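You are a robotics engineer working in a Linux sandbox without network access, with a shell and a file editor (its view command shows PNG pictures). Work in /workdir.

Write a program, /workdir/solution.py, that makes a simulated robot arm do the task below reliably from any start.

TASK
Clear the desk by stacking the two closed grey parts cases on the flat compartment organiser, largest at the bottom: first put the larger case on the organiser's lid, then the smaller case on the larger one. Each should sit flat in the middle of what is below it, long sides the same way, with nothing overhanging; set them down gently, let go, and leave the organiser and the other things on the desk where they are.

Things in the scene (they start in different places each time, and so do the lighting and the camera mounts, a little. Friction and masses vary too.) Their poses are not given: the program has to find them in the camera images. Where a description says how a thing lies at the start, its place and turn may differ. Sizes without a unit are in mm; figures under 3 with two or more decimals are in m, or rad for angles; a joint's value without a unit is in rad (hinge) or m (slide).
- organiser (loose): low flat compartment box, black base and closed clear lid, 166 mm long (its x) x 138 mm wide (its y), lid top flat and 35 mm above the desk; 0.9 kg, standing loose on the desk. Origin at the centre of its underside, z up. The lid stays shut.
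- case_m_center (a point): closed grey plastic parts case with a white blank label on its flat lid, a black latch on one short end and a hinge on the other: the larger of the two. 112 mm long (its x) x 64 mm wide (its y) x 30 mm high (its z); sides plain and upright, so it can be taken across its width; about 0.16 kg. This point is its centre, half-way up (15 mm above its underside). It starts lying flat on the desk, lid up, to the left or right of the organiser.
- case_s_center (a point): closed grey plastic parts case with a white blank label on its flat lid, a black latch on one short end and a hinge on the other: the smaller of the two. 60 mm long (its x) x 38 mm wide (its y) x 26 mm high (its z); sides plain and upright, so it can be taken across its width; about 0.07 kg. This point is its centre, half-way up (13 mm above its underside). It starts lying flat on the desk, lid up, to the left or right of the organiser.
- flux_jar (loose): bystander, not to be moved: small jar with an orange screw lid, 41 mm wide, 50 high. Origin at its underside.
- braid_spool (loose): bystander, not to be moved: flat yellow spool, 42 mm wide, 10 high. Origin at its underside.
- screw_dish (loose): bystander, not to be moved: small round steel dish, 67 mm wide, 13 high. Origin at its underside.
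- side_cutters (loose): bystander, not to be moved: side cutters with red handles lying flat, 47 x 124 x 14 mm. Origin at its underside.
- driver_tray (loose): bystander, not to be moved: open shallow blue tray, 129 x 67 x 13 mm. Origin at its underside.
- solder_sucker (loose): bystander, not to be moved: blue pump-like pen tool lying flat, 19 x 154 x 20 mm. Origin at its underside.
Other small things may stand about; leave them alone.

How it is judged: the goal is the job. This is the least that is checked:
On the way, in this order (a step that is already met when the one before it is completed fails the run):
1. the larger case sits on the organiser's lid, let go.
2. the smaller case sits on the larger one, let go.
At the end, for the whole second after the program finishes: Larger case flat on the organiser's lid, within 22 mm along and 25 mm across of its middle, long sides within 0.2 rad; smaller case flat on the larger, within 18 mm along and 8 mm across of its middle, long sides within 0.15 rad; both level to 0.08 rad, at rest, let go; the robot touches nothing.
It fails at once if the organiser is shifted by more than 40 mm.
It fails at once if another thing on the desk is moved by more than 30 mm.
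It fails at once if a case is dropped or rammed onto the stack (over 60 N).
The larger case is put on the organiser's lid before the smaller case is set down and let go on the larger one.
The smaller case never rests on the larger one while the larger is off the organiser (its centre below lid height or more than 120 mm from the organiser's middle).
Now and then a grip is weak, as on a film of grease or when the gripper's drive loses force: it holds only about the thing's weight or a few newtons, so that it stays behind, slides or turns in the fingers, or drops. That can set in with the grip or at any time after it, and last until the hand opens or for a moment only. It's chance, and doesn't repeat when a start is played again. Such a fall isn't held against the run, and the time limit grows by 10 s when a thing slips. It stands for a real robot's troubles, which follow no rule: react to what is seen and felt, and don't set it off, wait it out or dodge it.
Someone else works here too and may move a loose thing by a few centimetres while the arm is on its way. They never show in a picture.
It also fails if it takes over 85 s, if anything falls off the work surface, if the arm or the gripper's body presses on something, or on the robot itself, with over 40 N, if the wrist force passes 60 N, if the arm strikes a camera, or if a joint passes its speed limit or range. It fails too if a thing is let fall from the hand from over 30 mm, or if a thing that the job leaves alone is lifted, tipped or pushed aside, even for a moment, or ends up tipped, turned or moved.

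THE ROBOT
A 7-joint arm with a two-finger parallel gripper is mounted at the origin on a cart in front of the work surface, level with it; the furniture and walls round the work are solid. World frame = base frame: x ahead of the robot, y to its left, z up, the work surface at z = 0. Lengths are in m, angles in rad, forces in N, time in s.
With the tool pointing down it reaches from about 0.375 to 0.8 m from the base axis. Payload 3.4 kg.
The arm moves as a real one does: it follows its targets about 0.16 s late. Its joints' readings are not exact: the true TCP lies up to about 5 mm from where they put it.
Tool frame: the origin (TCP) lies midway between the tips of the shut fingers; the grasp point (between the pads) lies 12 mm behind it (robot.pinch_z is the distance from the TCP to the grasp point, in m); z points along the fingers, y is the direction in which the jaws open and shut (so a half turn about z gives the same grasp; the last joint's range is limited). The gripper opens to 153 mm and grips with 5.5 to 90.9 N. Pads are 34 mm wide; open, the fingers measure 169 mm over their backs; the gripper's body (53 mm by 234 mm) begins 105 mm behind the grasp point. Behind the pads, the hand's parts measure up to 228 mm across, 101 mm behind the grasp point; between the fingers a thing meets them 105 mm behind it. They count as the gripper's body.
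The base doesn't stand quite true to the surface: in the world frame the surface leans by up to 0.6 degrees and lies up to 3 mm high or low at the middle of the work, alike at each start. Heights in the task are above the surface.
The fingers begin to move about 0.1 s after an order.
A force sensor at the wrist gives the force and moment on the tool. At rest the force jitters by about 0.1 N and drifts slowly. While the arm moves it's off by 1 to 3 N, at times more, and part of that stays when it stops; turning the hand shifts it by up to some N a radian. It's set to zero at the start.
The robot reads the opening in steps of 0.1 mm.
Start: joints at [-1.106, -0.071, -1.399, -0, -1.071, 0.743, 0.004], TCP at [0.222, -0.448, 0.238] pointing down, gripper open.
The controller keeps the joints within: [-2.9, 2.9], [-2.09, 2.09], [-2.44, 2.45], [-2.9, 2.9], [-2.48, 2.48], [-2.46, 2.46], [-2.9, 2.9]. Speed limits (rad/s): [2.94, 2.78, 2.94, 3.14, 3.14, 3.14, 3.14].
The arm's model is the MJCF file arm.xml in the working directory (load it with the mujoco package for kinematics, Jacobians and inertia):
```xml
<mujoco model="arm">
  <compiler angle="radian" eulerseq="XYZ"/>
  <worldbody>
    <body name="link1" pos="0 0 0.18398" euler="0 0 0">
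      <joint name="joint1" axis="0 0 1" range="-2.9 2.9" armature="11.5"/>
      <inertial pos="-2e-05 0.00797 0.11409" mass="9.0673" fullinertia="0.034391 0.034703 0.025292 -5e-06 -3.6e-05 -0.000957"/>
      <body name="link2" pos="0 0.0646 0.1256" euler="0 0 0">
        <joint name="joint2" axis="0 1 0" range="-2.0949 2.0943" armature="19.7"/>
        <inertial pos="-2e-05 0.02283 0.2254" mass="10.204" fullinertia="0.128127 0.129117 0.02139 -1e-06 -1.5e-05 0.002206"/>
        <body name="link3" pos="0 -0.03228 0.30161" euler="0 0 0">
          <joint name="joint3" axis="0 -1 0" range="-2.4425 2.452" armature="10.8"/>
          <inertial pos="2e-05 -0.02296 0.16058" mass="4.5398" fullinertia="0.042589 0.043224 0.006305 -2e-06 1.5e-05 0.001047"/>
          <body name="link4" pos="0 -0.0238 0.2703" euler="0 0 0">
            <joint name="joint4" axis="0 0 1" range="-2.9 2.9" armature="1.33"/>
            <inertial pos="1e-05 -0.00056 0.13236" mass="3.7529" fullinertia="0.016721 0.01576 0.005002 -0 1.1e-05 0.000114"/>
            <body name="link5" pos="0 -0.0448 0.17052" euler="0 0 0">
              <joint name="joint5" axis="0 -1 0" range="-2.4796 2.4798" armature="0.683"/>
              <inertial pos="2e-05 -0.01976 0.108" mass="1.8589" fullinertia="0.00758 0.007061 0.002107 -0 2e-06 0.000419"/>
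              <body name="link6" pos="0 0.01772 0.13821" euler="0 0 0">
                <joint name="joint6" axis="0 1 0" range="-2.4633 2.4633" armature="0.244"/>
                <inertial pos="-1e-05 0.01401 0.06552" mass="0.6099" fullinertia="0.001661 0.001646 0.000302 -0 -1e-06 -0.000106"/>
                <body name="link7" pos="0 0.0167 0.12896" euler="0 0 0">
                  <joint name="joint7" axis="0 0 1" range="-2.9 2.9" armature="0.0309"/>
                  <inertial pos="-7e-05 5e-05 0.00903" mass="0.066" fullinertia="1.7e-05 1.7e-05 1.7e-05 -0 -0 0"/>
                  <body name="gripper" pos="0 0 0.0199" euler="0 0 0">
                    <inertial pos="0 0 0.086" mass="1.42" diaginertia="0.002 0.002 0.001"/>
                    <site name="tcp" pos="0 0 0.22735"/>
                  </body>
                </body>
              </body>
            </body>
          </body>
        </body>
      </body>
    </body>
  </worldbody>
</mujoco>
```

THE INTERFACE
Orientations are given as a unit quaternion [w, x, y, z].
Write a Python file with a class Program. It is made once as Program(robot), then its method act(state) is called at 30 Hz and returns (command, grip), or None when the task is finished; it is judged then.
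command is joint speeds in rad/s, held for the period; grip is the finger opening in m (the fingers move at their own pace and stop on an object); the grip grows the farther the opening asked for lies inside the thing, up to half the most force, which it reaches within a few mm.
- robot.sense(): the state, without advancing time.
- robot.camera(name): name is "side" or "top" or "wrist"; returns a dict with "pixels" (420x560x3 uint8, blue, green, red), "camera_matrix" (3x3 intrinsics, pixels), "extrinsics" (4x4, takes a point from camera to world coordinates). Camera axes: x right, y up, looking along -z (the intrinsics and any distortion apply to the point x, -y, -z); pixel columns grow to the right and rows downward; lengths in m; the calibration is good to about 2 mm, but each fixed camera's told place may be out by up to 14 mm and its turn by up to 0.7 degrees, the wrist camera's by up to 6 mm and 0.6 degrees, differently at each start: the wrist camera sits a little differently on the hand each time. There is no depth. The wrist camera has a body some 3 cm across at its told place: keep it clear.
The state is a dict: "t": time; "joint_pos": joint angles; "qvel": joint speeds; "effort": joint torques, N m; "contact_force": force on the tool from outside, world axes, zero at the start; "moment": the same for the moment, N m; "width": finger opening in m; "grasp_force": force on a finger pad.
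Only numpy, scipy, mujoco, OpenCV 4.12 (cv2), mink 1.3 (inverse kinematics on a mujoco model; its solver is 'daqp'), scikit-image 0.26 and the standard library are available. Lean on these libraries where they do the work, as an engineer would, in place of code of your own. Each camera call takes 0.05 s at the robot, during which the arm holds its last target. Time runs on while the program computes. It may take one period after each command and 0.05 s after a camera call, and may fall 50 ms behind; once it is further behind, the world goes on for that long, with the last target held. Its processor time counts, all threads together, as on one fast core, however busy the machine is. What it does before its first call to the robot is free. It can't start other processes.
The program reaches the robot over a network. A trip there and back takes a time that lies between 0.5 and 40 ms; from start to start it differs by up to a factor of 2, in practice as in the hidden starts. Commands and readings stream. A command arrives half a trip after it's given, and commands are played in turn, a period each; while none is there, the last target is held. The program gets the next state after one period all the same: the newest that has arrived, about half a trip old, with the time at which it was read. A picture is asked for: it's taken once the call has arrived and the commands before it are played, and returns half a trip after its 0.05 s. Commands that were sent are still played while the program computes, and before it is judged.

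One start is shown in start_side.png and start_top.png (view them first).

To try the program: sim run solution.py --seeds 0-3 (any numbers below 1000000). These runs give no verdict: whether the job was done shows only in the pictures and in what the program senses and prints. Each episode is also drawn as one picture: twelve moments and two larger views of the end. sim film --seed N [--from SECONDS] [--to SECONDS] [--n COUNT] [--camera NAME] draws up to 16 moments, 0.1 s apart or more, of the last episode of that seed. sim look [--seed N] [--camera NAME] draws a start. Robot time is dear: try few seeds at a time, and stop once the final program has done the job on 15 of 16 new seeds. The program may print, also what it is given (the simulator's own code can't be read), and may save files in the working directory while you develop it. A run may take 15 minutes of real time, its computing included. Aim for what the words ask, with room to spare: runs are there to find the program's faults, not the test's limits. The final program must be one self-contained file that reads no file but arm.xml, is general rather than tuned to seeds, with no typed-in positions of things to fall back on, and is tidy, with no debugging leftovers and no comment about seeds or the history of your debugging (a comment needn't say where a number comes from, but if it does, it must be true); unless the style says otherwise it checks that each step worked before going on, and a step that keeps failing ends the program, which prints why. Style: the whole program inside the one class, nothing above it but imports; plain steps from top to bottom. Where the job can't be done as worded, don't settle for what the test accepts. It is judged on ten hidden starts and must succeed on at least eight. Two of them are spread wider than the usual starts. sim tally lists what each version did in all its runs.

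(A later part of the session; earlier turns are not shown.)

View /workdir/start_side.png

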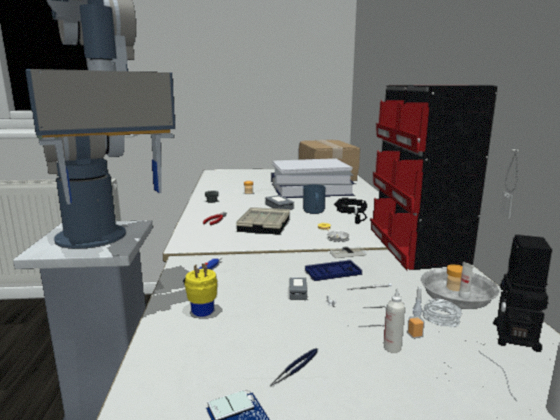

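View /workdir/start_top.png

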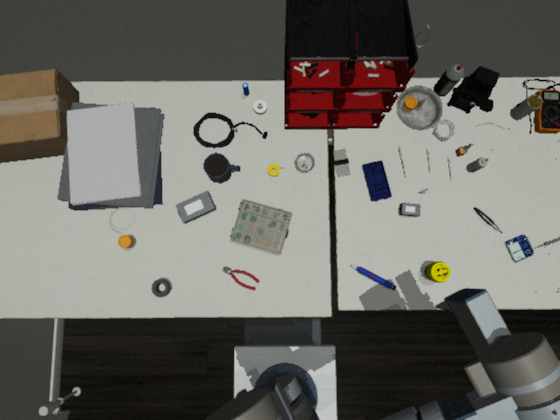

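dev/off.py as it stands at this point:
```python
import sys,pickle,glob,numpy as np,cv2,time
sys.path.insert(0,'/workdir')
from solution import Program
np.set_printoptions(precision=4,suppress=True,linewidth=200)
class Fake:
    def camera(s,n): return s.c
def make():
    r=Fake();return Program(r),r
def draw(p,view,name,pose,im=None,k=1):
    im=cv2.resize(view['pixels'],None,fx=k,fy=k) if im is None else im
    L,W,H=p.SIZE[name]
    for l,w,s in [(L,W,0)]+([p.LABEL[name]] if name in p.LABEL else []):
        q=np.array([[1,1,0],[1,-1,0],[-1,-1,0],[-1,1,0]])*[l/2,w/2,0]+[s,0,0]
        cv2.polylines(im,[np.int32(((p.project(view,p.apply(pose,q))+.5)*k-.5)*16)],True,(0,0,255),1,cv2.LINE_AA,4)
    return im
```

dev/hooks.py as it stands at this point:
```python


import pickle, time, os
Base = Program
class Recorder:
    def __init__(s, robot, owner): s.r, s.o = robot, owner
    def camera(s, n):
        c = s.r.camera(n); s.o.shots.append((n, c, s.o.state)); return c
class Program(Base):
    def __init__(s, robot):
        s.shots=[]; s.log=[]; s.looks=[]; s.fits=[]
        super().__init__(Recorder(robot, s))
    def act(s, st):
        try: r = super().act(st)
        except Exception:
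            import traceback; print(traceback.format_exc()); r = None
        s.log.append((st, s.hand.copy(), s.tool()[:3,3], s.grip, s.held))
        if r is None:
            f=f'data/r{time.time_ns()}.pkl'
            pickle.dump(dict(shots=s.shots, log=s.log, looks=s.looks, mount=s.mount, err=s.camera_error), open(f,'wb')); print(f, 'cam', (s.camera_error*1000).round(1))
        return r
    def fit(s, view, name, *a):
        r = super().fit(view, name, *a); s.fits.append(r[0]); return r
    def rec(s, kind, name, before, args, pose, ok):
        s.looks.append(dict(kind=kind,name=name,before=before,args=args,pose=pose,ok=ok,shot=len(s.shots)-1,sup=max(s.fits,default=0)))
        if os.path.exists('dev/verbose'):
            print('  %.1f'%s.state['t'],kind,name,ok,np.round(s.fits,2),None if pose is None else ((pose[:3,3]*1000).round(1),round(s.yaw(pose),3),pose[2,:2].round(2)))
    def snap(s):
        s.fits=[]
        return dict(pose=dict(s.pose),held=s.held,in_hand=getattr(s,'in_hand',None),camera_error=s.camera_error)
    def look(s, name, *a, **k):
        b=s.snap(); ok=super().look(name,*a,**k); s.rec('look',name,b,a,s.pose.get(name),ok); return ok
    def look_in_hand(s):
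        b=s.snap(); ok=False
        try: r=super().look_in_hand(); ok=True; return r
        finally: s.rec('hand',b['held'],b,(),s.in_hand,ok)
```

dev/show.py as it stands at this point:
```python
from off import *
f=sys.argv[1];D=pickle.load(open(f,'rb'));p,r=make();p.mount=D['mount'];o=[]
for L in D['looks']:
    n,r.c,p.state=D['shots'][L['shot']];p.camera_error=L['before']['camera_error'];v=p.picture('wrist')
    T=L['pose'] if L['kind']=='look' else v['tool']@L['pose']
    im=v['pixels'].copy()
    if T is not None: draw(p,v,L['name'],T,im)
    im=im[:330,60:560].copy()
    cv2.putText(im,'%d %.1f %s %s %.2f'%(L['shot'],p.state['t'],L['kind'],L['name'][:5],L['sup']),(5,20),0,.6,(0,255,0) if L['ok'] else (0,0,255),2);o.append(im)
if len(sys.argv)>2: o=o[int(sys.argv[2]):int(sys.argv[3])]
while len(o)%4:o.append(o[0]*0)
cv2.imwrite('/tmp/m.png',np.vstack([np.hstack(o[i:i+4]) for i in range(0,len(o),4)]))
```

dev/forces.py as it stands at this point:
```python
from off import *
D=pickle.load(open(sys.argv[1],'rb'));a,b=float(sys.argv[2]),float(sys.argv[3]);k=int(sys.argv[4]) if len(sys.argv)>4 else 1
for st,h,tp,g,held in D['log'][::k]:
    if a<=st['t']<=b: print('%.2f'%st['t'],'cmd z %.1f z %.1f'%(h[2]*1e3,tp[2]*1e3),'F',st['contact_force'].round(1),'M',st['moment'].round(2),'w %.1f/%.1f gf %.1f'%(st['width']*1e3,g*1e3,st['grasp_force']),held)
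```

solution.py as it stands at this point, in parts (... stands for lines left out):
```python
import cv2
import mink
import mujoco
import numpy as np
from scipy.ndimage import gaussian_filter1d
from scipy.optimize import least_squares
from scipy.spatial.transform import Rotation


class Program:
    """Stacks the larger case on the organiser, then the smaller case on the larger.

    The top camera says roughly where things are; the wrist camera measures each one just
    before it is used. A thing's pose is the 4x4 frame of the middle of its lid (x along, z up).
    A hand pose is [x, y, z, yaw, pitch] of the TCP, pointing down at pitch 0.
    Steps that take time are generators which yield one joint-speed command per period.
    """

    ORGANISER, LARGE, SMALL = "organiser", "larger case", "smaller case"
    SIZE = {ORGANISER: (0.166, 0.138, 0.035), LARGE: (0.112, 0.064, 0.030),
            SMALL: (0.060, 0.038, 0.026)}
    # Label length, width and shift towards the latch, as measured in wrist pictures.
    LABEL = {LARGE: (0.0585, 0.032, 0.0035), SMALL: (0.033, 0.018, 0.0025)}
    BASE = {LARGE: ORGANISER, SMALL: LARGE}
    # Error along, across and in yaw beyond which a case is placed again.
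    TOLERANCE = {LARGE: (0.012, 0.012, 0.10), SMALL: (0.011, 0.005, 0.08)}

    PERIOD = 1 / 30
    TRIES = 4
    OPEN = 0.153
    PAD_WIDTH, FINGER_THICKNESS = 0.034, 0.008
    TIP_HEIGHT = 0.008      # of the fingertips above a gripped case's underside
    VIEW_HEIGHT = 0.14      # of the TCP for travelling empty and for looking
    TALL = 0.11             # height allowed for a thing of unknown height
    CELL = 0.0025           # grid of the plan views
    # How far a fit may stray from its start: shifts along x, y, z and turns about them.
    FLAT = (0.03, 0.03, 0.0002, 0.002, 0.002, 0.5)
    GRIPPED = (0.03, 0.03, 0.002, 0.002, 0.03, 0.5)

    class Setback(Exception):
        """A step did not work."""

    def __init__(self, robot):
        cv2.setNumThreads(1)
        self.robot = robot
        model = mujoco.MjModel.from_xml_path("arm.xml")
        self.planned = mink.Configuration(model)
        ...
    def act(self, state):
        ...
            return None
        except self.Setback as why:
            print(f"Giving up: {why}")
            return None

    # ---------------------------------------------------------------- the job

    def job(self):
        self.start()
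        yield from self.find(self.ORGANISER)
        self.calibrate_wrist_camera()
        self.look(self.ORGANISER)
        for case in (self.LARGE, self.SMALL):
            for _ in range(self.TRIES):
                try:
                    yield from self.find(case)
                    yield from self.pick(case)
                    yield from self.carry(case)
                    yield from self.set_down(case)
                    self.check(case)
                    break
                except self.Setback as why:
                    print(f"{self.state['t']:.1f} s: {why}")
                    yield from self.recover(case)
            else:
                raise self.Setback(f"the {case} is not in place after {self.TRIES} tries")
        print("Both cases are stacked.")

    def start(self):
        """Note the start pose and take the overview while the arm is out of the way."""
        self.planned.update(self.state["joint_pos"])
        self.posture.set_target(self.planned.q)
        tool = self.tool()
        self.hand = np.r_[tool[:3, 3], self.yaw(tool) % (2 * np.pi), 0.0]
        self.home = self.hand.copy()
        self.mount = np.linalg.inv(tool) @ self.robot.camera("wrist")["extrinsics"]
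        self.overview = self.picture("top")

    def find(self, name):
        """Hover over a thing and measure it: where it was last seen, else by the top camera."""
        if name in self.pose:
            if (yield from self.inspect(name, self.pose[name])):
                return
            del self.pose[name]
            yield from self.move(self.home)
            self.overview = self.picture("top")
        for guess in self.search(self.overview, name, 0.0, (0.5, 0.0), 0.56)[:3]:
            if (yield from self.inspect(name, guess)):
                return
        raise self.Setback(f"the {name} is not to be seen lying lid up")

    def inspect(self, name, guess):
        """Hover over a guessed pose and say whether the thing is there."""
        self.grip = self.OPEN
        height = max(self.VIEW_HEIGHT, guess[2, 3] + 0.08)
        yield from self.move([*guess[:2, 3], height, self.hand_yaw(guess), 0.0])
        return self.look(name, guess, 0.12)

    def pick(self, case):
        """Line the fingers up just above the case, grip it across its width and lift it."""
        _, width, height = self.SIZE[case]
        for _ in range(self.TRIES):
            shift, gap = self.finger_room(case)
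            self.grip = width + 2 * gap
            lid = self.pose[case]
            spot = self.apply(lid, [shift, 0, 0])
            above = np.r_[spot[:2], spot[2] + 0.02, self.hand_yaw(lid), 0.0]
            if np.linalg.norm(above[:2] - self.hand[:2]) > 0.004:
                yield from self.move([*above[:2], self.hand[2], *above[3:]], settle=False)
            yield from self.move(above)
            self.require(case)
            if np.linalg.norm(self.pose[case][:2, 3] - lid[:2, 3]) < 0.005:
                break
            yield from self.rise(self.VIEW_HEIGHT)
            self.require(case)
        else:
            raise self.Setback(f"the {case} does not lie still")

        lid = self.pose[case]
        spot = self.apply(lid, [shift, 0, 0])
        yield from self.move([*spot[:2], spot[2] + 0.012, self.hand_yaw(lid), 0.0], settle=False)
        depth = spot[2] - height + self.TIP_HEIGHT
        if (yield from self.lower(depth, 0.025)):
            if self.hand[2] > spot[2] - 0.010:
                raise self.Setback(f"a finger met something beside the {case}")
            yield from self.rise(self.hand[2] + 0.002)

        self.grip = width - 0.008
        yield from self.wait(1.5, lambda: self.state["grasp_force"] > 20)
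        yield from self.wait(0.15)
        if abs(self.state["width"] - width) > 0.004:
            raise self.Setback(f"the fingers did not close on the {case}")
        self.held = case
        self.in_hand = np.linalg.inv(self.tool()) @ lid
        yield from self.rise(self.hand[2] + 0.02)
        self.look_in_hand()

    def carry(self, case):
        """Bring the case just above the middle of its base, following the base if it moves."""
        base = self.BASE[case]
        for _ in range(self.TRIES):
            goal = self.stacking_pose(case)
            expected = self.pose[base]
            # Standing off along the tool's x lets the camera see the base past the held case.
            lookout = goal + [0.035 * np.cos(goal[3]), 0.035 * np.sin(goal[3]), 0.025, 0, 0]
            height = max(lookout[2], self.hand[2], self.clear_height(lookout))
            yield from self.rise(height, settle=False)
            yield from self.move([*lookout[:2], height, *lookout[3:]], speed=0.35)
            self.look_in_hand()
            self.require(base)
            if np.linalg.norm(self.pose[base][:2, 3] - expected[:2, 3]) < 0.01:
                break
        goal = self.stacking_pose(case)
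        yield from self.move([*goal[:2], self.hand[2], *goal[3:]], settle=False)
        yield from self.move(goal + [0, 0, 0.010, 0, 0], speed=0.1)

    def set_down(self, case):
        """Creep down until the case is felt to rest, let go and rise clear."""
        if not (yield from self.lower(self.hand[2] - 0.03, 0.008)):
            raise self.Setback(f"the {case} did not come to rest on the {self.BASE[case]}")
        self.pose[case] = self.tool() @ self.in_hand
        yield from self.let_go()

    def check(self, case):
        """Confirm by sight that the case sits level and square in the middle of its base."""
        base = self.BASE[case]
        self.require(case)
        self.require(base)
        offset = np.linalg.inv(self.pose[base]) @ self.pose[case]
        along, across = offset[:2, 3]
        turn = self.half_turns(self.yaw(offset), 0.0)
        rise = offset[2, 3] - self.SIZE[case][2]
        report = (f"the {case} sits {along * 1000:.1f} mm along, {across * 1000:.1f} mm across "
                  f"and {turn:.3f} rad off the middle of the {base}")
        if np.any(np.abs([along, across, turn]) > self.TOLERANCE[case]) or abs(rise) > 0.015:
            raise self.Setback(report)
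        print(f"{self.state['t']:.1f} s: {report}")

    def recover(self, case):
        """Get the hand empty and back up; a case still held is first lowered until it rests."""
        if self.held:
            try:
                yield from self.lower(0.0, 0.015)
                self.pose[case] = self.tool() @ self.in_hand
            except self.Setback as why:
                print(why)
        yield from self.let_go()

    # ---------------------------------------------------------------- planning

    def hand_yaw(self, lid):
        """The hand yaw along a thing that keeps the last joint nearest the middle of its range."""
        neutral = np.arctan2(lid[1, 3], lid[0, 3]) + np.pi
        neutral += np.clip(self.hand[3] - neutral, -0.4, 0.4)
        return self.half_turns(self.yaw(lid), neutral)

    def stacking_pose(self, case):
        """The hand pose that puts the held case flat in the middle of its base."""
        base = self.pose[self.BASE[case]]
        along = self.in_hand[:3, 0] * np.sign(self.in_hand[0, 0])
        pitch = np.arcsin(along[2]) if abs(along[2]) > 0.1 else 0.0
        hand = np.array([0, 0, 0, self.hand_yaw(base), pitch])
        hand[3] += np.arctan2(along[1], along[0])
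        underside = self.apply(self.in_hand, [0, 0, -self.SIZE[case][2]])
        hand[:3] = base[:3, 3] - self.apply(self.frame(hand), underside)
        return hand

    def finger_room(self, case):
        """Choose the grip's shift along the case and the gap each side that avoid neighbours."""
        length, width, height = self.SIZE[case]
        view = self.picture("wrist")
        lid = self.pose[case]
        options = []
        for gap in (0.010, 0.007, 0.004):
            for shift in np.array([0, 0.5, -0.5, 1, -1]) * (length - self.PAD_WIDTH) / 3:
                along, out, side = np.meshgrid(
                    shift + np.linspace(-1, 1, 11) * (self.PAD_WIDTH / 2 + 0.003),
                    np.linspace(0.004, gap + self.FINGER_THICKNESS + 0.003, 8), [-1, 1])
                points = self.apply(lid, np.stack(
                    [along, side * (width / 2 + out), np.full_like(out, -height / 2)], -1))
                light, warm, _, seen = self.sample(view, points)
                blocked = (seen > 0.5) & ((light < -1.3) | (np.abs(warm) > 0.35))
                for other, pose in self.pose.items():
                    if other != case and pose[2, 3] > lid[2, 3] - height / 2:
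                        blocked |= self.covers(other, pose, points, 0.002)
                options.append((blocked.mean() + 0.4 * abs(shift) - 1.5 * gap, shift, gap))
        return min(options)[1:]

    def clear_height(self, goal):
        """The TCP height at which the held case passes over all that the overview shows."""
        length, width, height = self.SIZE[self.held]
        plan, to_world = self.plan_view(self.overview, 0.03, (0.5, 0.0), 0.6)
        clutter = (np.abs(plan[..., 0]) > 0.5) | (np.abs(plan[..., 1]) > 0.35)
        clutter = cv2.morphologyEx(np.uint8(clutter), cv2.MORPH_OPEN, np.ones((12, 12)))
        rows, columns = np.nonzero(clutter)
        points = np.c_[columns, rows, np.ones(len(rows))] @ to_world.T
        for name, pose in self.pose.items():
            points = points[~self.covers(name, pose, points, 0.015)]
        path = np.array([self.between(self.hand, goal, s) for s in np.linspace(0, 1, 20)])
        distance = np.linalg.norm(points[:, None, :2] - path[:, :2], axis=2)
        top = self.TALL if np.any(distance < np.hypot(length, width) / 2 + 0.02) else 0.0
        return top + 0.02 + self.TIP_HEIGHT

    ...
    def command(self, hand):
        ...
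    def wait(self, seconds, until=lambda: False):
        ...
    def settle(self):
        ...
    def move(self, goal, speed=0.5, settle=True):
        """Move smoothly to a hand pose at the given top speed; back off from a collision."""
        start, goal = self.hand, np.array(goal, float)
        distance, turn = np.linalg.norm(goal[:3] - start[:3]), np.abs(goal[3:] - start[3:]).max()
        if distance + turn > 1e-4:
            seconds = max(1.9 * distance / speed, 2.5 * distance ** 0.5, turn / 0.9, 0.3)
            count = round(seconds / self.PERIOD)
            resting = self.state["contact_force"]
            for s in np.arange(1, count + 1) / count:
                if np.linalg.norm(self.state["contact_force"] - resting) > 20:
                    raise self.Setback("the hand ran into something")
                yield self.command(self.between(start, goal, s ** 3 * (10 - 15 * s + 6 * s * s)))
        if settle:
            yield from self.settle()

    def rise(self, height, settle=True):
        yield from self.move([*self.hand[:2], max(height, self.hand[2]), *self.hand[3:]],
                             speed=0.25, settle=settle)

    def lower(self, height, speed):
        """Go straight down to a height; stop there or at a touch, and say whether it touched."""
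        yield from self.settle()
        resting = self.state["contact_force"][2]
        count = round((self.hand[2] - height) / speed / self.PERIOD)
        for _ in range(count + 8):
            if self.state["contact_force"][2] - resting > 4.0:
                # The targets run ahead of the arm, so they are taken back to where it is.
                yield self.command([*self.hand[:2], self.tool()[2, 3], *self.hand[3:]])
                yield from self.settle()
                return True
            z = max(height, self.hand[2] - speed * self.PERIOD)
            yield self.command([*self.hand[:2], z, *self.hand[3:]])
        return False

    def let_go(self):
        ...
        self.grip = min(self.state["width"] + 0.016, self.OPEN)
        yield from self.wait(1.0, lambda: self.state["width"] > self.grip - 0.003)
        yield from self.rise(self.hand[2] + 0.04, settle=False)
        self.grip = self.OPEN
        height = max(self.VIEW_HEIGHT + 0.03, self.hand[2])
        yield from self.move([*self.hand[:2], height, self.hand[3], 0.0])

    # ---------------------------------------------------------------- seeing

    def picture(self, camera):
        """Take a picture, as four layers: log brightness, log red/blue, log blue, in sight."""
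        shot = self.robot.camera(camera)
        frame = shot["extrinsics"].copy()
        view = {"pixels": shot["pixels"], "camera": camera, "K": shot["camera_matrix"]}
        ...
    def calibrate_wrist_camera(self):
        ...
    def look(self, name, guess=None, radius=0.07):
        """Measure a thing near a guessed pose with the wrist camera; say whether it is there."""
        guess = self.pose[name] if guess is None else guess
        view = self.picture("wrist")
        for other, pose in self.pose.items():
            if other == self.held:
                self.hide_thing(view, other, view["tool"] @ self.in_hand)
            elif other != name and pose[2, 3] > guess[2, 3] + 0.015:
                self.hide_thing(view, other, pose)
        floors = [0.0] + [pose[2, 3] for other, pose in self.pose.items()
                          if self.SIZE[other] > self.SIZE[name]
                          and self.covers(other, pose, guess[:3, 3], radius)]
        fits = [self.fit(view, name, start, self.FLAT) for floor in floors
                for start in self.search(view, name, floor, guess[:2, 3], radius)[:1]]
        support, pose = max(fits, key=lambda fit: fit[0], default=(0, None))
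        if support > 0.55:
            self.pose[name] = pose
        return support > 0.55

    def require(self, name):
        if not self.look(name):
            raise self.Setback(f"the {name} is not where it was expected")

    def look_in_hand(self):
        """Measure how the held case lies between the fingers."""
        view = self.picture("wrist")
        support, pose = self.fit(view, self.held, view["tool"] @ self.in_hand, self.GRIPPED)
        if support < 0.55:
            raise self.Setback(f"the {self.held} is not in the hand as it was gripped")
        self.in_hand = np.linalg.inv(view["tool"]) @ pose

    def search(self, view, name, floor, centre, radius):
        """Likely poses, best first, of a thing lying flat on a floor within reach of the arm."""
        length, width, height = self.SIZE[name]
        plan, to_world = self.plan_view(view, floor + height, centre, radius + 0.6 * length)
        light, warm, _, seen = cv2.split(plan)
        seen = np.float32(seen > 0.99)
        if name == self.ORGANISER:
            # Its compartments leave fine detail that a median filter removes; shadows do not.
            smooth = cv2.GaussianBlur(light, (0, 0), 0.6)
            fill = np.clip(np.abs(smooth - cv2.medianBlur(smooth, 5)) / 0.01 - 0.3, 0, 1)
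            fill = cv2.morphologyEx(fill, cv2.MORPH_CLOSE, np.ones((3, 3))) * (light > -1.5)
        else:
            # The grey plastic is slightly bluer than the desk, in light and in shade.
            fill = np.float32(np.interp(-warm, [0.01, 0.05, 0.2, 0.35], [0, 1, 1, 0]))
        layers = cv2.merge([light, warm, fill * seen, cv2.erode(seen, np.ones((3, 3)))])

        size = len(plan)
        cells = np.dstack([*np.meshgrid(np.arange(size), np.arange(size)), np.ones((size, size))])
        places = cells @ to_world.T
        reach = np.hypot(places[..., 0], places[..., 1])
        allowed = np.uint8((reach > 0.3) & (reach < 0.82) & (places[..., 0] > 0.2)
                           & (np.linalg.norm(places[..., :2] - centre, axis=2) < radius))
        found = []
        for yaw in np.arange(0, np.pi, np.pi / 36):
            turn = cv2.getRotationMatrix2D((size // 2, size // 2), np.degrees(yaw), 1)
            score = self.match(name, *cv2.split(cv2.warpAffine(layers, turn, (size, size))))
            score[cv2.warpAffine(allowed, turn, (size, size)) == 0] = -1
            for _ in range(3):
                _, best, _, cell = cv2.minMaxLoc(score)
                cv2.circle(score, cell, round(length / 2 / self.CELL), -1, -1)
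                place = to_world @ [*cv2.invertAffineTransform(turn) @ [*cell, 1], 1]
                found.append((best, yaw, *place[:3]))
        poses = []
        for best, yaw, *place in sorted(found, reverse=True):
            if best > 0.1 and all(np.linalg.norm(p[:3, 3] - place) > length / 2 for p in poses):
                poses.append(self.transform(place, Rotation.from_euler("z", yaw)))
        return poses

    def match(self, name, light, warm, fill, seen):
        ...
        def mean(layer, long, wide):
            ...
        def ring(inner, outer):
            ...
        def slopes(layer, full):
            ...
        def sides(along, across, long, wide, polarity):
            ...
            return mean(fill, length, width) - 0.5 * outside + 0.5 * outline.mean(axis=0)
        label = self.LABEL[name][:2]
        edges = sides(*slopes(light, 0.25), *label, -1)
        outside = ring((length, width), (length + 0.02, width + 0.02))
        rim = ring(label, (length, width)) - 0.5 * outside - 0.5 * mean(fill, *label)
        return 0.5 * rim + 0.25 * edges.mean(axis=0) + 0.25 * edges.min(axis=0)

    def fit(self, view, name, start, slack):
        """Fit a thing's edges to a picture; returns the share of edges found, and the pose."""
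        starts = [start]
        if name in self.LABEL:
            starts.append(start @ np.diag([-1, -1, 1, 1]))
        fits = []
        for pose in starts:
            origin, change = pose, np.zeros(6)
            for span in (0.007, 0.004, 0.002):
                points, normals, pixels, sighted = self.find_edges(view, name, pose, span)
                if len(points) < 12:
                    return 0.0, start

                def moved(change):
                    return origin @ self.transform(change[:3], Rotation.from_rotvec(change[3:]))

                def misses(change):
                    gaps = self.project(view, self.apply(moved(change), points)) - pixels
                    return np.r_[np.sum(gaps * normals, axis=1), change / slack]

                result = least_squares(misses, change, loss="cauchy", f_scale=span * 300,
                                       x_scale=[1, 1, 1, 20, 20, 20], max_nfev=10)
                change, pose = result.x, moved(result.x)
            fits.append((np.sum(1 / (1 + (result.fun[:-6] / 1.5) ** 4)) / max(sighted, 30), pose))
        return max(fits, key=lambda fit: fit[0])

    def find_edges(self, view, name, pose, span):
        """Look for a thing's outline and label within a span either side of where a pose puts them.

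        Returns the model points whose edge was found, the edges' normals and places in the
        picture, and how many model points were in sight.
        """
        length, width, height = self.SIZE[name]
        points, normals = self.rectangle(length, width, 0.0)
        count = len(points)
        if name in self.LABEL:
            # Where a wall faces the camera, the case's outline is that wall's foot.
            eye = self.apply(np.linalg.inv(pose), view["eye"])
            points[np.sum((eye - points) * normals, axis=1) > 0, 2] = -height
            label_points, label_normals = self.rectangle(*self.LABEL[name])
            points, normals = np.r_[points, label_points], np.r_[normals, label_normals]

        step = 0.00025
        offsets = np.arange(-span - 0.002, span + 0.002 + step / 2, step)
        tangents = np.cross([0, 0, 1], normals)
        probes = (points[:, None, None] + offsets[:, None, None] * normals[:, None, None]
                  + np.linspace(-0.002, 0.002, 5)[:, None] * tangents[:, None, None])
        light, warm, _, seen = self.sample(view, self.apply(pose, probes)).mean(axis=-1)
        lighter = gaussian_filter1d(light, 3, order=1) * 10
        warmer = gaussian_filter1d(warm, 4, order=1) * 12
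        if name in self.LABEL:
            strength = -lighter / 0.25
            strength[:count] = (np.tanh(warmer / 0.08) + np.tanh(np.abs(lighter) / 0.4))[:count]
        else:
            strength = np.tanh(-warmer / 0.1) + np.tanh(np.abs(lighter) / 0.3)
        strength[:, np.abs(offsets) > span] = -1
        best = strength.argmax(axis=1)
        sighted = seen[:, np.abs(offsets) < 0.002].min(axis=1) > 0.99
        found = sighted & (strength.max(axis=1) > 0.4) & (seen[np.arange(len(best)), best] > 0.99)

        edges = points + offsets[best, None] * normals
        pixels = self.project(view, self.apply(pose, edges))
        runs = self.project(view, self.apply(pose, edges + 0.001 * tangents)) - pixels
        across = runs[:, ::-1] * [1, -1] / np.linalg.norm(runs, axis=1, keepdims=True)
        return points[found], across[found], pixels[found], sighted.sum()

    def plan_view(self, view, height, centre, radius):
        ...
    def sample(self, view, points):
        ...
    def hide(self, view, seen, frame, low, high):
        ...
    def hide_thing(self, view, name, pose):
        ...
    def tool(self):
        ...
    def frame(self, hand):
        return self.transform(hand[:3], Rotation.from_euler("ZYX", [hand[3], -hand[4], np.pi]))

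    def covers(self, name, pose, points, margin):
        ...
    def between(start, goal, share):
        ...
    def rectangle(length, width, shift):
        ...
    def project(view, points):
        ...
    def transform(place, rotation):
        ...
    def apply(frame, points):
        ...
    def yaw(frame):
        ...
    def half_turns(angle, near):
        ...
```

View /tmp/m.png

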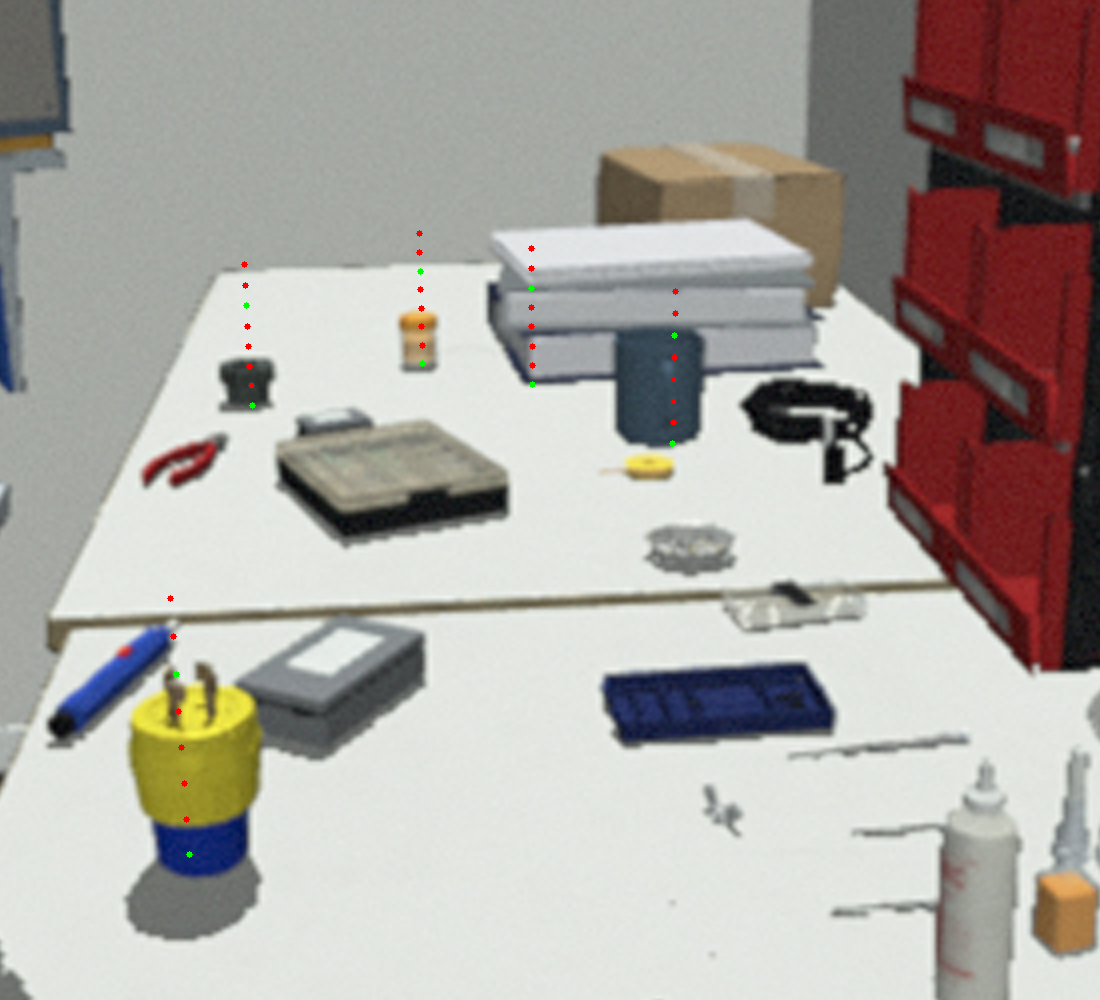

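```bash
cd /workdir; python - <<'E'
s=open('solution.py').read()
def between(a,b,new):
    global s
    i=s.index(a);j=s.index(b,i);s=s[:i]+new+s[j:]
def rep(a,b):
    global s
    assert s.count(a)==1,(a,s.count(a));s=s.replace(a,b)
rep("A hand pose is [x, y, z, yaw, pitch] of the TCP, pointing down at pitch 0.","A hand pose is [x, y, z, yaw, pitch, roll] of the TCP, pointing down at zero pitch and roll.")
rep("(0.0585, 0.032, 0.0035), SMALL: (0.033, 0.018, 0.0025)","(0.0582, 0.032, 0.0034), SMALL: (0.0312, 0.019, 0.0018)")
rep("    TRIES = 4\n","    TRIES = 5\n")
rep("TIP_HEIGHT = 0.008 ","TIP_HEIGHT = 0.010 ")
between("    # How far a fit may","\n    class Setback",'''    SEEN, SURE = 0.55, 0.8  # shares of a thing's edges that a fit must find
    # How far a fit may stray from its start: shifts along x, y, z and turns about them.
    FLAT = (0.03, 0.03, 0.0001, 0.001, 0.001, 0.5)
    GRIPPED = (0.03, 0.03, 0.004, 0.001, 0.001, 0.5)
    PIVOTED = (0.03, 0.03, 0.004, 0.001, 0.3, 0.5)
    LEANING = (0.03, 0.03, 0.005, 0.3, 0.3, 0.5)
''')
between("    def job(self):","    # ---------------------------------------------------------------- planning",'''    def job(self):
        self.start()
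        yield from self.find(self.ORGANISER)
        self.calibrate_wrist_camera()
        self.require(self.ORGANISER)
        yield from self.stack(self.LARGE)
        yield from self.stack(self.SMALL)
        print("Both cases are stacked.")

    def start(self):
        """Note the start pose and take the overview while the arm is out of the way."""
        self.planned.update(self.state["joint_pos"])
        self.posture.set_target(self.planned.q)
        tool = self.tool()
        self.home = self.hand = np.r_[tool[:3, 3], self.yaw(tool) % (2 * np.pi), 0.0, 0.0]
        self.mount = np.linalg.inv(tool) @ self.robot.camera("wrist")["extrinsics"]
        self.overview = self.picture("top")

    def stack(self, case):
        """Put a case on its base, until it is seen to sit well there."""
        base = self.BASE[case]
        for tries_left in reversed(range(self.TRIES + 1)):
            if base in self.BASE and not self.seated(base):
                yield from self.stack(base)
            try:
                yield from self.find(case)
                if self.covers(base, self.pose[base], self.pose[case][:3, 3], 0.05):
                    self.look(base)
                    print(f"{self.state['t']:.1f} s: {self.describe(case)}")
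                if self.seated(case):
                    return
                if tries_left:
                    yield from self.pick(case)
                    yield from self.carry(case)
                    yield from self.set_down(case)
            except self.Setback as why:
                print(f"{self.state['t']:.1f} s: {why}")
                yield from self.recover(case)
        raise self.Setback(f"the {case} is not in place after {self.TRIES} tries")

    def find(self, name):
        """Hover over a thing and measure it: where it was last seen, else by the top camera."""
        if name in self.pose:
            if (yield from self.inspect(name, self.pose[name])):
                return
            yield from self.move(self.home)
            self.overview = self.picture("top")
        for guess in self.search(self.overview, name, 0.0, (0.5, 0.0), 0.56)[:3]:
            if (yield from self.inspect(name, guess)):
                return
        raise self.Setback(f"the {name} is not to be seen lying lid up")

    def inspect(self, name, guess):
        """Hover over a guessed pose and say whether the thing is there."""
        self.grip = self.OPEN
        height = max(self.VIEW_HEIGHT, guess[2, 3] + 0.07)
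        yield from self.move([*guess[:2, 3], height, self.hand_at(guess)[3], 0.0, 0.0])
        return self.look(name, guess, 0.12)

    def pick(self, case):
        """Line the fingers up just above the case, grip it across its width and lift it."""
        _, width, height = self.SIZE[case]
        for _ in range(self.TRIES):
            shift, gap = self.finger_room(case)
            self.grip = width + 2 * gap
            expected = self.pose[case]
            above = self.hand_at(expected, (shift, 0, 0.025))
            yield from self.move([*above[:2], self.hand[2], *above[3:]], settle=False)
            yield from self.move(above)
            self.require(case)
            if np.linalg.norm(self.pose[case][:2, 3] - expected[:2, 3]) < 0.006:
                break
            yield from self.rise(self.VIEW_HEIGHT)
            self.require(case)
        else:
            raise self.Setback(f"the {case} does not lie still")

        lid = self.pose[case]
        yield from self.move(self.hand_at(lid, (shift, 0, 0.016)))
        if (yield from self.feel_towards(self.hand_at(lid, (shift, 0, self.TIP_HEIGHT - height)))):
            if self.apply(np.linalg.inv(lid), self.hand[:3])[2] > -0.008:
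                raise self.Setback(f"a finger met something at the {case}")
            yield from self.rise(self.hand[2] + 0.002)

        self.grip = width - 0.008
        yield from self.wait(1.2, lambda: self.state["grasp_force"] > 20)
        yield from self.wait(0.15)
        if abs(self.state["width"] - width) > 0.004:
            raise self.Setback(f"the fingers did not close on the {case}")
        self.held, self.picked_at = case, self.hand
        self.in_hand = np.linalg.inv(self.frame(self.hand)) @ lid
        yield from self.rise(self.hand[2] + 0.03)
        self.look_in_hand()

    def carry(self, case):
        """Bring the case over the middle of its base, following the base if that has moved."""
        base = self.BASE[case]
        for _ in range(self.TRIES):
            expected = self.pose[base]
            # Standing off along the tool's x lets the camera see the base past the held case.
            lookout = self.stacking_pose(case, 0.025)
            lookout[:2] += 0.035 * self.frame(lookout)[:2, 0]
            yield from self.travel(lookout)
            self.look_in_hand()
            self.require(base)
            if np.linalg.norm(self.pose[base][:2, 3] - expected[:2, 3]) < 0.01:
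                break
        else:
            raise self.Setback(f"the {base} does not lie still")
        if base in self.BASE and self.look(self.BASE[base]) and not self.seated(base):
            raise self.Setback(self.describe(base))
        above = self.stacking_pose(case, 0.022)
        yield from self.move([*above[:2], self.hand[2], *above[3:]], settle=False)
        yield from self.move(above, speed=0.2)

    def set_down(self, case):
        """Creep down until the case is felt to rest, let go and rise clear."""
        if not (yield from self.feel_towards(self.stacking_pose(case, -0.015), creep=0.023)):
            raise self.Setback(f"the {case} did not come to rest on the {self.BASE[case]}")
        yield from self.let_go()

    def recover(self, case):
        """Get the hand empty and back up; a case still held goes back where it was picked up."""
        if self.held:
            try:
                yield from self.travel(self.picked_at + [0, 0, 0.03, 0, 0, 0])
                yield from self.move(self.picked_at + [0, 0, 0.03, 0, 0, 0], speed=0.2)
                yield from self.feel_towards(self.picked_at - [0, 0, 0.01, 0, 0, 0], creep=0.016)
                yield from self.let_go()
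                yield from self.find(self.BASE[case])
                return
            except self.Setback as why:
                print(f"{self.state['t']:.1f} s: {why}")
        yield from self.let_go()

    def error(self, case):
        """How far a case is from flat in the middle of its base: along, across, turn, up, tilt."""
        offset = np.linalg.inv(self.pose[self.BASE[case]]) @ self.pose[case]
        return (*offset[:2, 3], self.half_turns(self.yaw(offset), 0.0),
                offset[2, 3] - self.SIZE[case][2], np.linalg.norm(offset[:2, 2]))

    def seated(self, case):
        return np.all(np.abs(self.error(case)) < (*self.TOLERANCE[case], 0.012, 0.08))

    def describe(self, case):
        along, across, turn, _, _ = self.error(case)
        return (f"the {case} lies {along * 1000:.1f} mm along, {across * 1000:.1f} mm across "
                f"and {turn:.3f} rad from the middle of the {self.BASE[case]}")

''')
between("    def hand_yaw(","    def finger_room",'''    def hand_at(self, lid, point=(0, 0, 0)):
        """The hand pose at a point in a lid's frame, square to the lid and along it.

        Of the two ways round, it takes the one that leaves the last joint nearer mid-range.
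        """
        neutral = np.arctan2(lid[1, 3], lid[0, 3]) + np.pi
        neutral += np.clip(self.hand[3] - neutral, -0.4, 0.4)
        yaw, pitch, roll = Rotation.from_matrix(lid[:3, :3]).as_euler("ZYX")
        turned = self.half_turns(yaw, neutral)
        sign = np.round(np.cos(turned - yaw))
        return np.r_[self.apply(lid, point), turned, sign * pitch, sign * roll]

    def stacking_pose(self, case, clearance):
        """The hand pose that holds the case flat at a clearance above the middle of its base."""
        over = self.hand_at(self.pose[self.BASE[case]], (0, 0, self.SIZE[case][2] + clearance))
        way = np.sign(self.in_hand[0, 0])
        tool = self.frame(over) @ np.diag([way, -way, -1, 1]) @ np.linalg.inv(self.in_hand)
        yaw, pitch, roll = Rotation.from_matrix(tool[:3, :3] * [1, -1, -1]).as_euler("ZYX")
        return np.r_[tool[:3, 3], self.half_turns(yaw, over[3]), pitch, roll]

''')
rep('''        top = self.TALL if np.any(distance < np.hypot(length, width) / 2 + 0.02) else 0.0
        return top + 0.02 + self.TIP_HEIGHT
''','''        sweep = np.hypot(length, width) / 2 + 0.02
        tops = [self.TALL if np.any(distance < sweep) else 0.02]
        tops += [pose[2, 3] for name, pose in self.pose.items()
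                 if name != self.held and np.any(self.covers(name, pose, path, sweep))]
        return max(tops) + 0.022 + self.TIP_HEIGHT
''')
rep("length, width, height = self.SIZE[self.held]","length, width, _ = self.SIZE[self.held]")
between("    def lower(","    # ---------------------------------------------------------------- seeing",'''    def travel(self, goal):
        """Carry the held case to a pose, or as near above it as the things on the way allow."""
        height = max(goal[2], self.hand[2], self.clear_height(goal))
        yield from self.rise(height, settle=False)
        yield from self.move([*goal[:2], height, *goal[3:]], speed=0.35)

    def feel_towards(self, goal, creep=0.0):
        """Go slowly to a pose, creeping over the last stretch; stop at a touch and report it."""
        start = self.hand
        length = np.linalg.norm(goal[:3] - start[:3])
        gone = np.r_[np.arange(0, length - creep, 0.022 * self.PERIOD),
                     np.arange(max(length - creep, 0), length, 0.008 * self.PERIOD), [length] * 8]
        resting = self.state["contact_force"][2]
        for share in gone / length:
            if self.state["contact_force"][2] - resting > 4.0:
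                # The targets run ahead of the arm, so they are taken back to where it is.
                yield self.command([*self.tool()[:3, 3], *self.hand[3:]])
                yield from self.settle()
                return True
            yield self.command(start + share * (goal - start))
        return False

    def let_go(self):
        """Part the fingers a little, back out, then rise and open fully for a free view."""
        if self.held:
            self.pose[self.held] = self.tool() @ self.in_hand
            self.held = None
        self.grip = max(self.grip, min(self.state["width"] + 0.014, self.OPEN))
        yield from self.wait(1.0, lambda: self.state["width"] > self.grip - 0.003)
        back = self.apply(self.frame(self.hand), [0, 0, -0.04])
        yield from self.move([*back, *self.hand[3:]], speed=0.25, settle=False)
        height = max(self.VIEW_HEIGHT, self.hand[2])
        yield from self.move([*self.hand[:2], height, self.hand[3], 0.0, 0.0], settle=False)

''')
rep("Part the fingers a little, back out, then rise and open fully for a free view.","Part the fingers a little, back out and rise to travelling height.")
rep("        self.grip = max(self.grip, min(self.state[\"width\"] + 0.014, self.OPEN))\n","        if self.state[\"width\"] > self.grip + 0.001:\n            self.grip = min(self.state[\"width\"] + 0.014, self.OPEN)\n")
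rep('''        return self.look(name, guess, 0.12)''','''        yield from self.wait(1.0, lambda: self.state["width"] > self.OPEN - 0.002)
        return self.look(name, guess, 0.12)''')
rep('[hand[3], -hand[4], np.pi]','[*hand[3:5], hand[5] + np.pi]')
rep("< -0.7)","< -0.35)")
rep("seconds = max(1.9 * distance / speed, 2.5 * distance ** 0.5, turn / 0.9, 0.3)","seconds = max(1.9 * distance / speed, 2.8 * distance ** 0.5, turn / 0.9, 0.25)")
between("        floors = [0.0]","    def require",'''        larger = [other for other in self.pose
                  if self.SIZE[other] > self.SIZE[name] and other != self.held]

        def floors(point, margin):
            return [0.0] + [self.pose[other][2, 3] for other in larger
                            if self.covers(other, self.pose[other], point, margin)]

        flat, starts = [], []
        for floor in floors(guess[:3, 3], radius):
            for start in self.search(view, name, floor, guess[:2, 3], radius)[:1]:
                starts.append(start)
                if max(floors(start[:3, 3], 0.0)) == floor:
                    flat.append(start)
        support, pose = self.best_fit(view, name, flat, self.FLAT)
        if support < self.SURE and name in self.BASE and not self.held:
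            tilts = [(0.5, 0, 0), (-0.5, 0, 0), (0, 0.35, 0), (0, -0.35, 0)]
            leaning = [start @ self.transform((0, 0, 0.01), Rotation.from_rotvec(tilt))
                       for start in starts for tilt in tilts]
            better, tilted = self.best_fit(view, name, leaning, self.LEANING)
            if better > max(support + 0.12, 0.7) and 0.8 < tilted[2, 2] < 0.995:
                support, pose = better, tilted
        if support > self.SEEN:
            self.pose[name] = pose
        return support > self.SEEN

''')
between('        support, pose = self.fit(view, self.held','    def search','''        start = view["tool"] @ self.in_hand
        support, pose = self.best_fit(view, self.held, [start], self.GRIPPED)
        if support < self.SURE:
            slid = [start @ self.transform((x, 0, -0.005), Rotation.from_euler("y", pitch))
                    for x in (-0.01, 0, 0.01) for pitch in (-0.35, 0, 0.35)]
            better, moved = self.best_fit(view, self.held, slid, self.PIVOTED)
            if better > support + 0.12:
                support, pose = better, moved
        if support < self.SEEN:
            raise self.Setback(f"the {self.held} is not in the hand as it was gripped")
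        self.in_hand = np.linalg.inv(view["tool"]) @ pose

''')
between("    def fit(self","    def find_edges",'''    def best_fit(self, view, name, starts, slack):
        """The best fit from any of the start poses, a case's latch being at either end."""
        if name in self.LABEL:
            starts = starts + [start @ np.diag([-1, -1, 1, 1]) for start in starts]
        fits = [self.fit(view, name, start, slack) for start in starts]
        return max(fits, key=lambda fit: fit[0], default=(0.0, None))

    def fit(self, view, name, start, slack):
        """Fit a thing's edges to a picture; returns the share of edges found, and the pose."""
        def moved(change):
            return start @ self.transform(change[:3], Rotation.from_rotvec(change[3:]))

        def misses(change):
            pixels = self.project(view, self.apply(moved(change), points))
            return np.sum((pixels - edges) * normals, axis=1)

        def residuals(change):
            robust = np.arctan(misses(change) / scale) * scale
            return np.r_[np.sqrt(weights) * robust, change / slack]

        change = np.zeros(6)
        for span, scale in ((0.007, 3.0), (0.004, 1.5), (0.002, 1.0)):
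            points, normals, edges, weights, total = self.find_edges(view, name, moved(change), span)
            if len(points) < 12:
                return 0.0, start
            change = least_squares(residuals, change, method="lm", x_scale="jac", xtol=1e-3,
                                   ftol=1e-3, max_nfev=50).x
        return np.sum(weights / (1 + (misses(change) / 1.5) ** 4)) / max(total, 30), moved(change)

''')
rep('''        picture, and how many model points were in sight.''','''        picture, their weights, and the weight of all model points in sight.''')
rep("self.rectangle(length, width, 0.0)","self.rectangle(length - 0.001, width - 0.001, 0.0)")
rep("        return points[found], across[found], pixels[found], sighted.sum()","""        weights = np.where(np.arange(len(points)) < count, 1.0, 2.0)
        return points[found], across[found], pixels[found], weights[found], weights[sighted].sum()""")
open('solution.py','w').write(s)
E
cat > dev/hooks.py <<'E'


import pickle, time, os
Base = Program
class Recorder:
    def __init__(s, robot, owner): s.r, s.o = robot, owner
    def camera(s, n):
        c = s.r.camera(n); s.o.out('shots', (n, c, s.o.state)); s.o.n += 1; return c
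class Program(Base):
    def __init__(s, robot):
        s.n=0; s.fits=[]; f=f'data/r{time.time_ns()}.pkl'; s.f=open(f,'wb'); print(f); s.verbose=os.path.exists('dev/verbose')
        super().__init__(Recorder(robot, s))
    def out(s,k,v): pickle.dump((k,v),s.f); s.f.flush()
    def act(s, st):
        try: r = super().act(st)
        except Exception:
            import traceback; print(traceback.format_exc()); r = None
        s.out('log',(st, s.hand.copy(), s.tool()[:3,3], s.grip, s.held))
        return r
    def calibrate_wrist_camera(s):
        super().calibrate_wrist_camera(); s.out('mount',s.mount); print('cam',(s.camera_error*1000).round(1))
    def best_fit(s, *a):
        r = super().best_fit(*a); s.fits.append(r[0]); return r
    def finger_room(s,c):
        r=super().finger_room(c)
        if r!=(0,.01): print('  room',c,np.round(r,4))
        return r
    def clear_height(s,g):
        r=super().clear_height(g)
        if r>.12: print('  high carry')
        return r
    def feel_towards(s,g,**k):
        r=yield from super().feel_towards(g,**k)
        if r: print('  touch %.1f s, %.1f mm vs expected'%(s.state['t'],(s.hand[2]-g[2]-(.015 if k else 0))*1e3))
        return r
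    def rec(s, kind, name, before, args, pose, ok):
        s.out('looks',dict(kind=kind,name=name,before=before,args=args,pose=pose,ok=ok,shot=s.n-1,sup=max(s.fits,default=0)))
        if s.verbose or len(s.fits)>1 or s.fits[0]<.8:
            print('  %.1f'%s.state['t'],kind,name,ok,np.round(s.fits,2),*(() if pose is None else ((pose[:3,3]*1000).round(1),'%.3f'%s.yaw(pose),pose[2,:2].round(2))))
    def snap(s):
        s.fits=[]
        return dict(pose=dict(s.pose),held=s.held,in_hand=getattr(s,'in_hand',None),camera_error=s.camera_error)
    def look(s, name, *a, **k):
        b=s.snap(); ok=super().look(name,*a,**k); s.rec('look',name,b,a,s.pose.get(name),ok); return ok
    def look_in_hand(s):
        b=s.snap(); ok=False
        try: r=super().look_in_hand(); ok=True; return r
        finally: s.rec('hand',b['held'],b,(),s.in_hand,ok)
E
cat >> dev/off.py <<'E'
def load(f):
    h=open(f,'rb');x=pickle.load(h)
    if isinstance(x,dict): return x
    D=dict(shots=[],log=[],looks=[])
    try:
        while 1:
            if x[0]=='mount': D['mount']=x[1]
            else: D[x[0]].append(x[1])
            x=pickle.load(h)
    except Exception: return D
E
sed -i "s/pickle.load(open(f,'rb'))/load(f)/; s/pickle.load(open(sys.argv\[1\],'rb'))/load(sys.argv[1])/" dev/show.py dev/forces.py
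cat > dev/replay.py <<'E'
from off import *
for f in sys.argv[1:]:
    D=load(f);p,r=make();p.mount=D['mount'];print(f)
    n,r.c,p.state=D['shots'][3];p.calibrate_wrist_camera();print('cam',p.camera_error*1e3)
    bf=p.best_fit;S=[]
    def b(*a):
        x=bf(*a);S.append(x[0]);return x
    p.best_fit=b
    for L in D['looks']:
        n,r.c,p.state=D['shots'][L['shot']];B=L['before'];p.pose=dict(B['pose']);p.held=B['held'];p.in_hand=B['in_hand'];S.clear();t=time.time()
        if L['kind']=='look': ok=p.look(L['name'],*L['args']);T=p.pose.get(L['name'])
        else:
            try: p.look_in_hand();ok=True
            except p.Setback: ok=False
            T=p.in_hand
        print(L['shot'],L['kind'],L['name'],ok,np.round(S,2),'was %.2f'%L['sup'],*(() if T is None else ((T[:3,3]*1e3).round(1),'%.3f'%p.yaw(T),T[2,:2].round(2))),'%.2fs'%(time.time()-t))
E
python dev/replay.py data/r*
```

```text
data/r1799218752381129022.pkl
cam [-4.2456 -2.6394  2.492 ]
2 look organiser True [0.93] was 0.99 [408.4 135.3  35. ] 2.908 [0. 0.] 0.08s
4 look organiser True [0.92] was 0.99 [408.5 135.2  35. ] 2.907 [0. 0.] 0.06s
5 look larger case True [0.89] was 0.92 [ 519.5 -306.8   30. ] 1.201 [-0.  0.] 0.09s
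7 look larger case True [0.69 0.9 ] was 0.95 [ 518.8 -306.6   30.1] 1.200 [-0. -0.] 0.23s
8 hand larger case True [0.73 0.96] was 0.92 [ -5.3   1.1 -21.7] 3.138 [0.02 0.  ] 0.40s
9 hand larger case True [0.94] was 0.92 [ -5.1   1.  -20.8] -3.137 [ 0.05 -0.  ] 0.05s
10 look organiser True [0.97] was 0.95 [408.5 135.4  35. ] 2.908 [-0.  0.] 0.07s
11 look larger case True [0.97] was 0.96 [410.3 136.   65.1] -0.233 [-0. -0.] 0.10s
12 look organiser True [0.95] was 0.99 [408.9 135.1  35. ] 2.908 [0. 0.] 0.06s
13 look smaller case True [0.99] was 0.94 [410.2 400.1  26. ] 1.146 [-0.  0.] 0.08s
15 look smaller case True [0.98] was 0.87 [409.8 399.7  26. ] 1.146 [0. 0.] 0.06s
16 hand smaller case True [0.95] was 0.77 [ -6.7   1.  -22.1] 3.140 [-0. -0.] 0.05s
17 hand smaller case True [0.9] was 0.75 [ -7.2   1.1 -23.6] -3.137 [-0.04 -0.  ] 0.05s
18 look larger case True [0.96] was 0.93 [410.3 136.2  67.6] -0.231 [-0. -0.] 0.10s
19 look smaller case True [0.81] was 0.62 [413.3 137.8  93.6] -0.231 [-0.  0.] 0.10s
20 look larger case True [0.94] was 0.94 [410.6 136.2  67.5] 2.908 [-0.  0.] 0.10s
```

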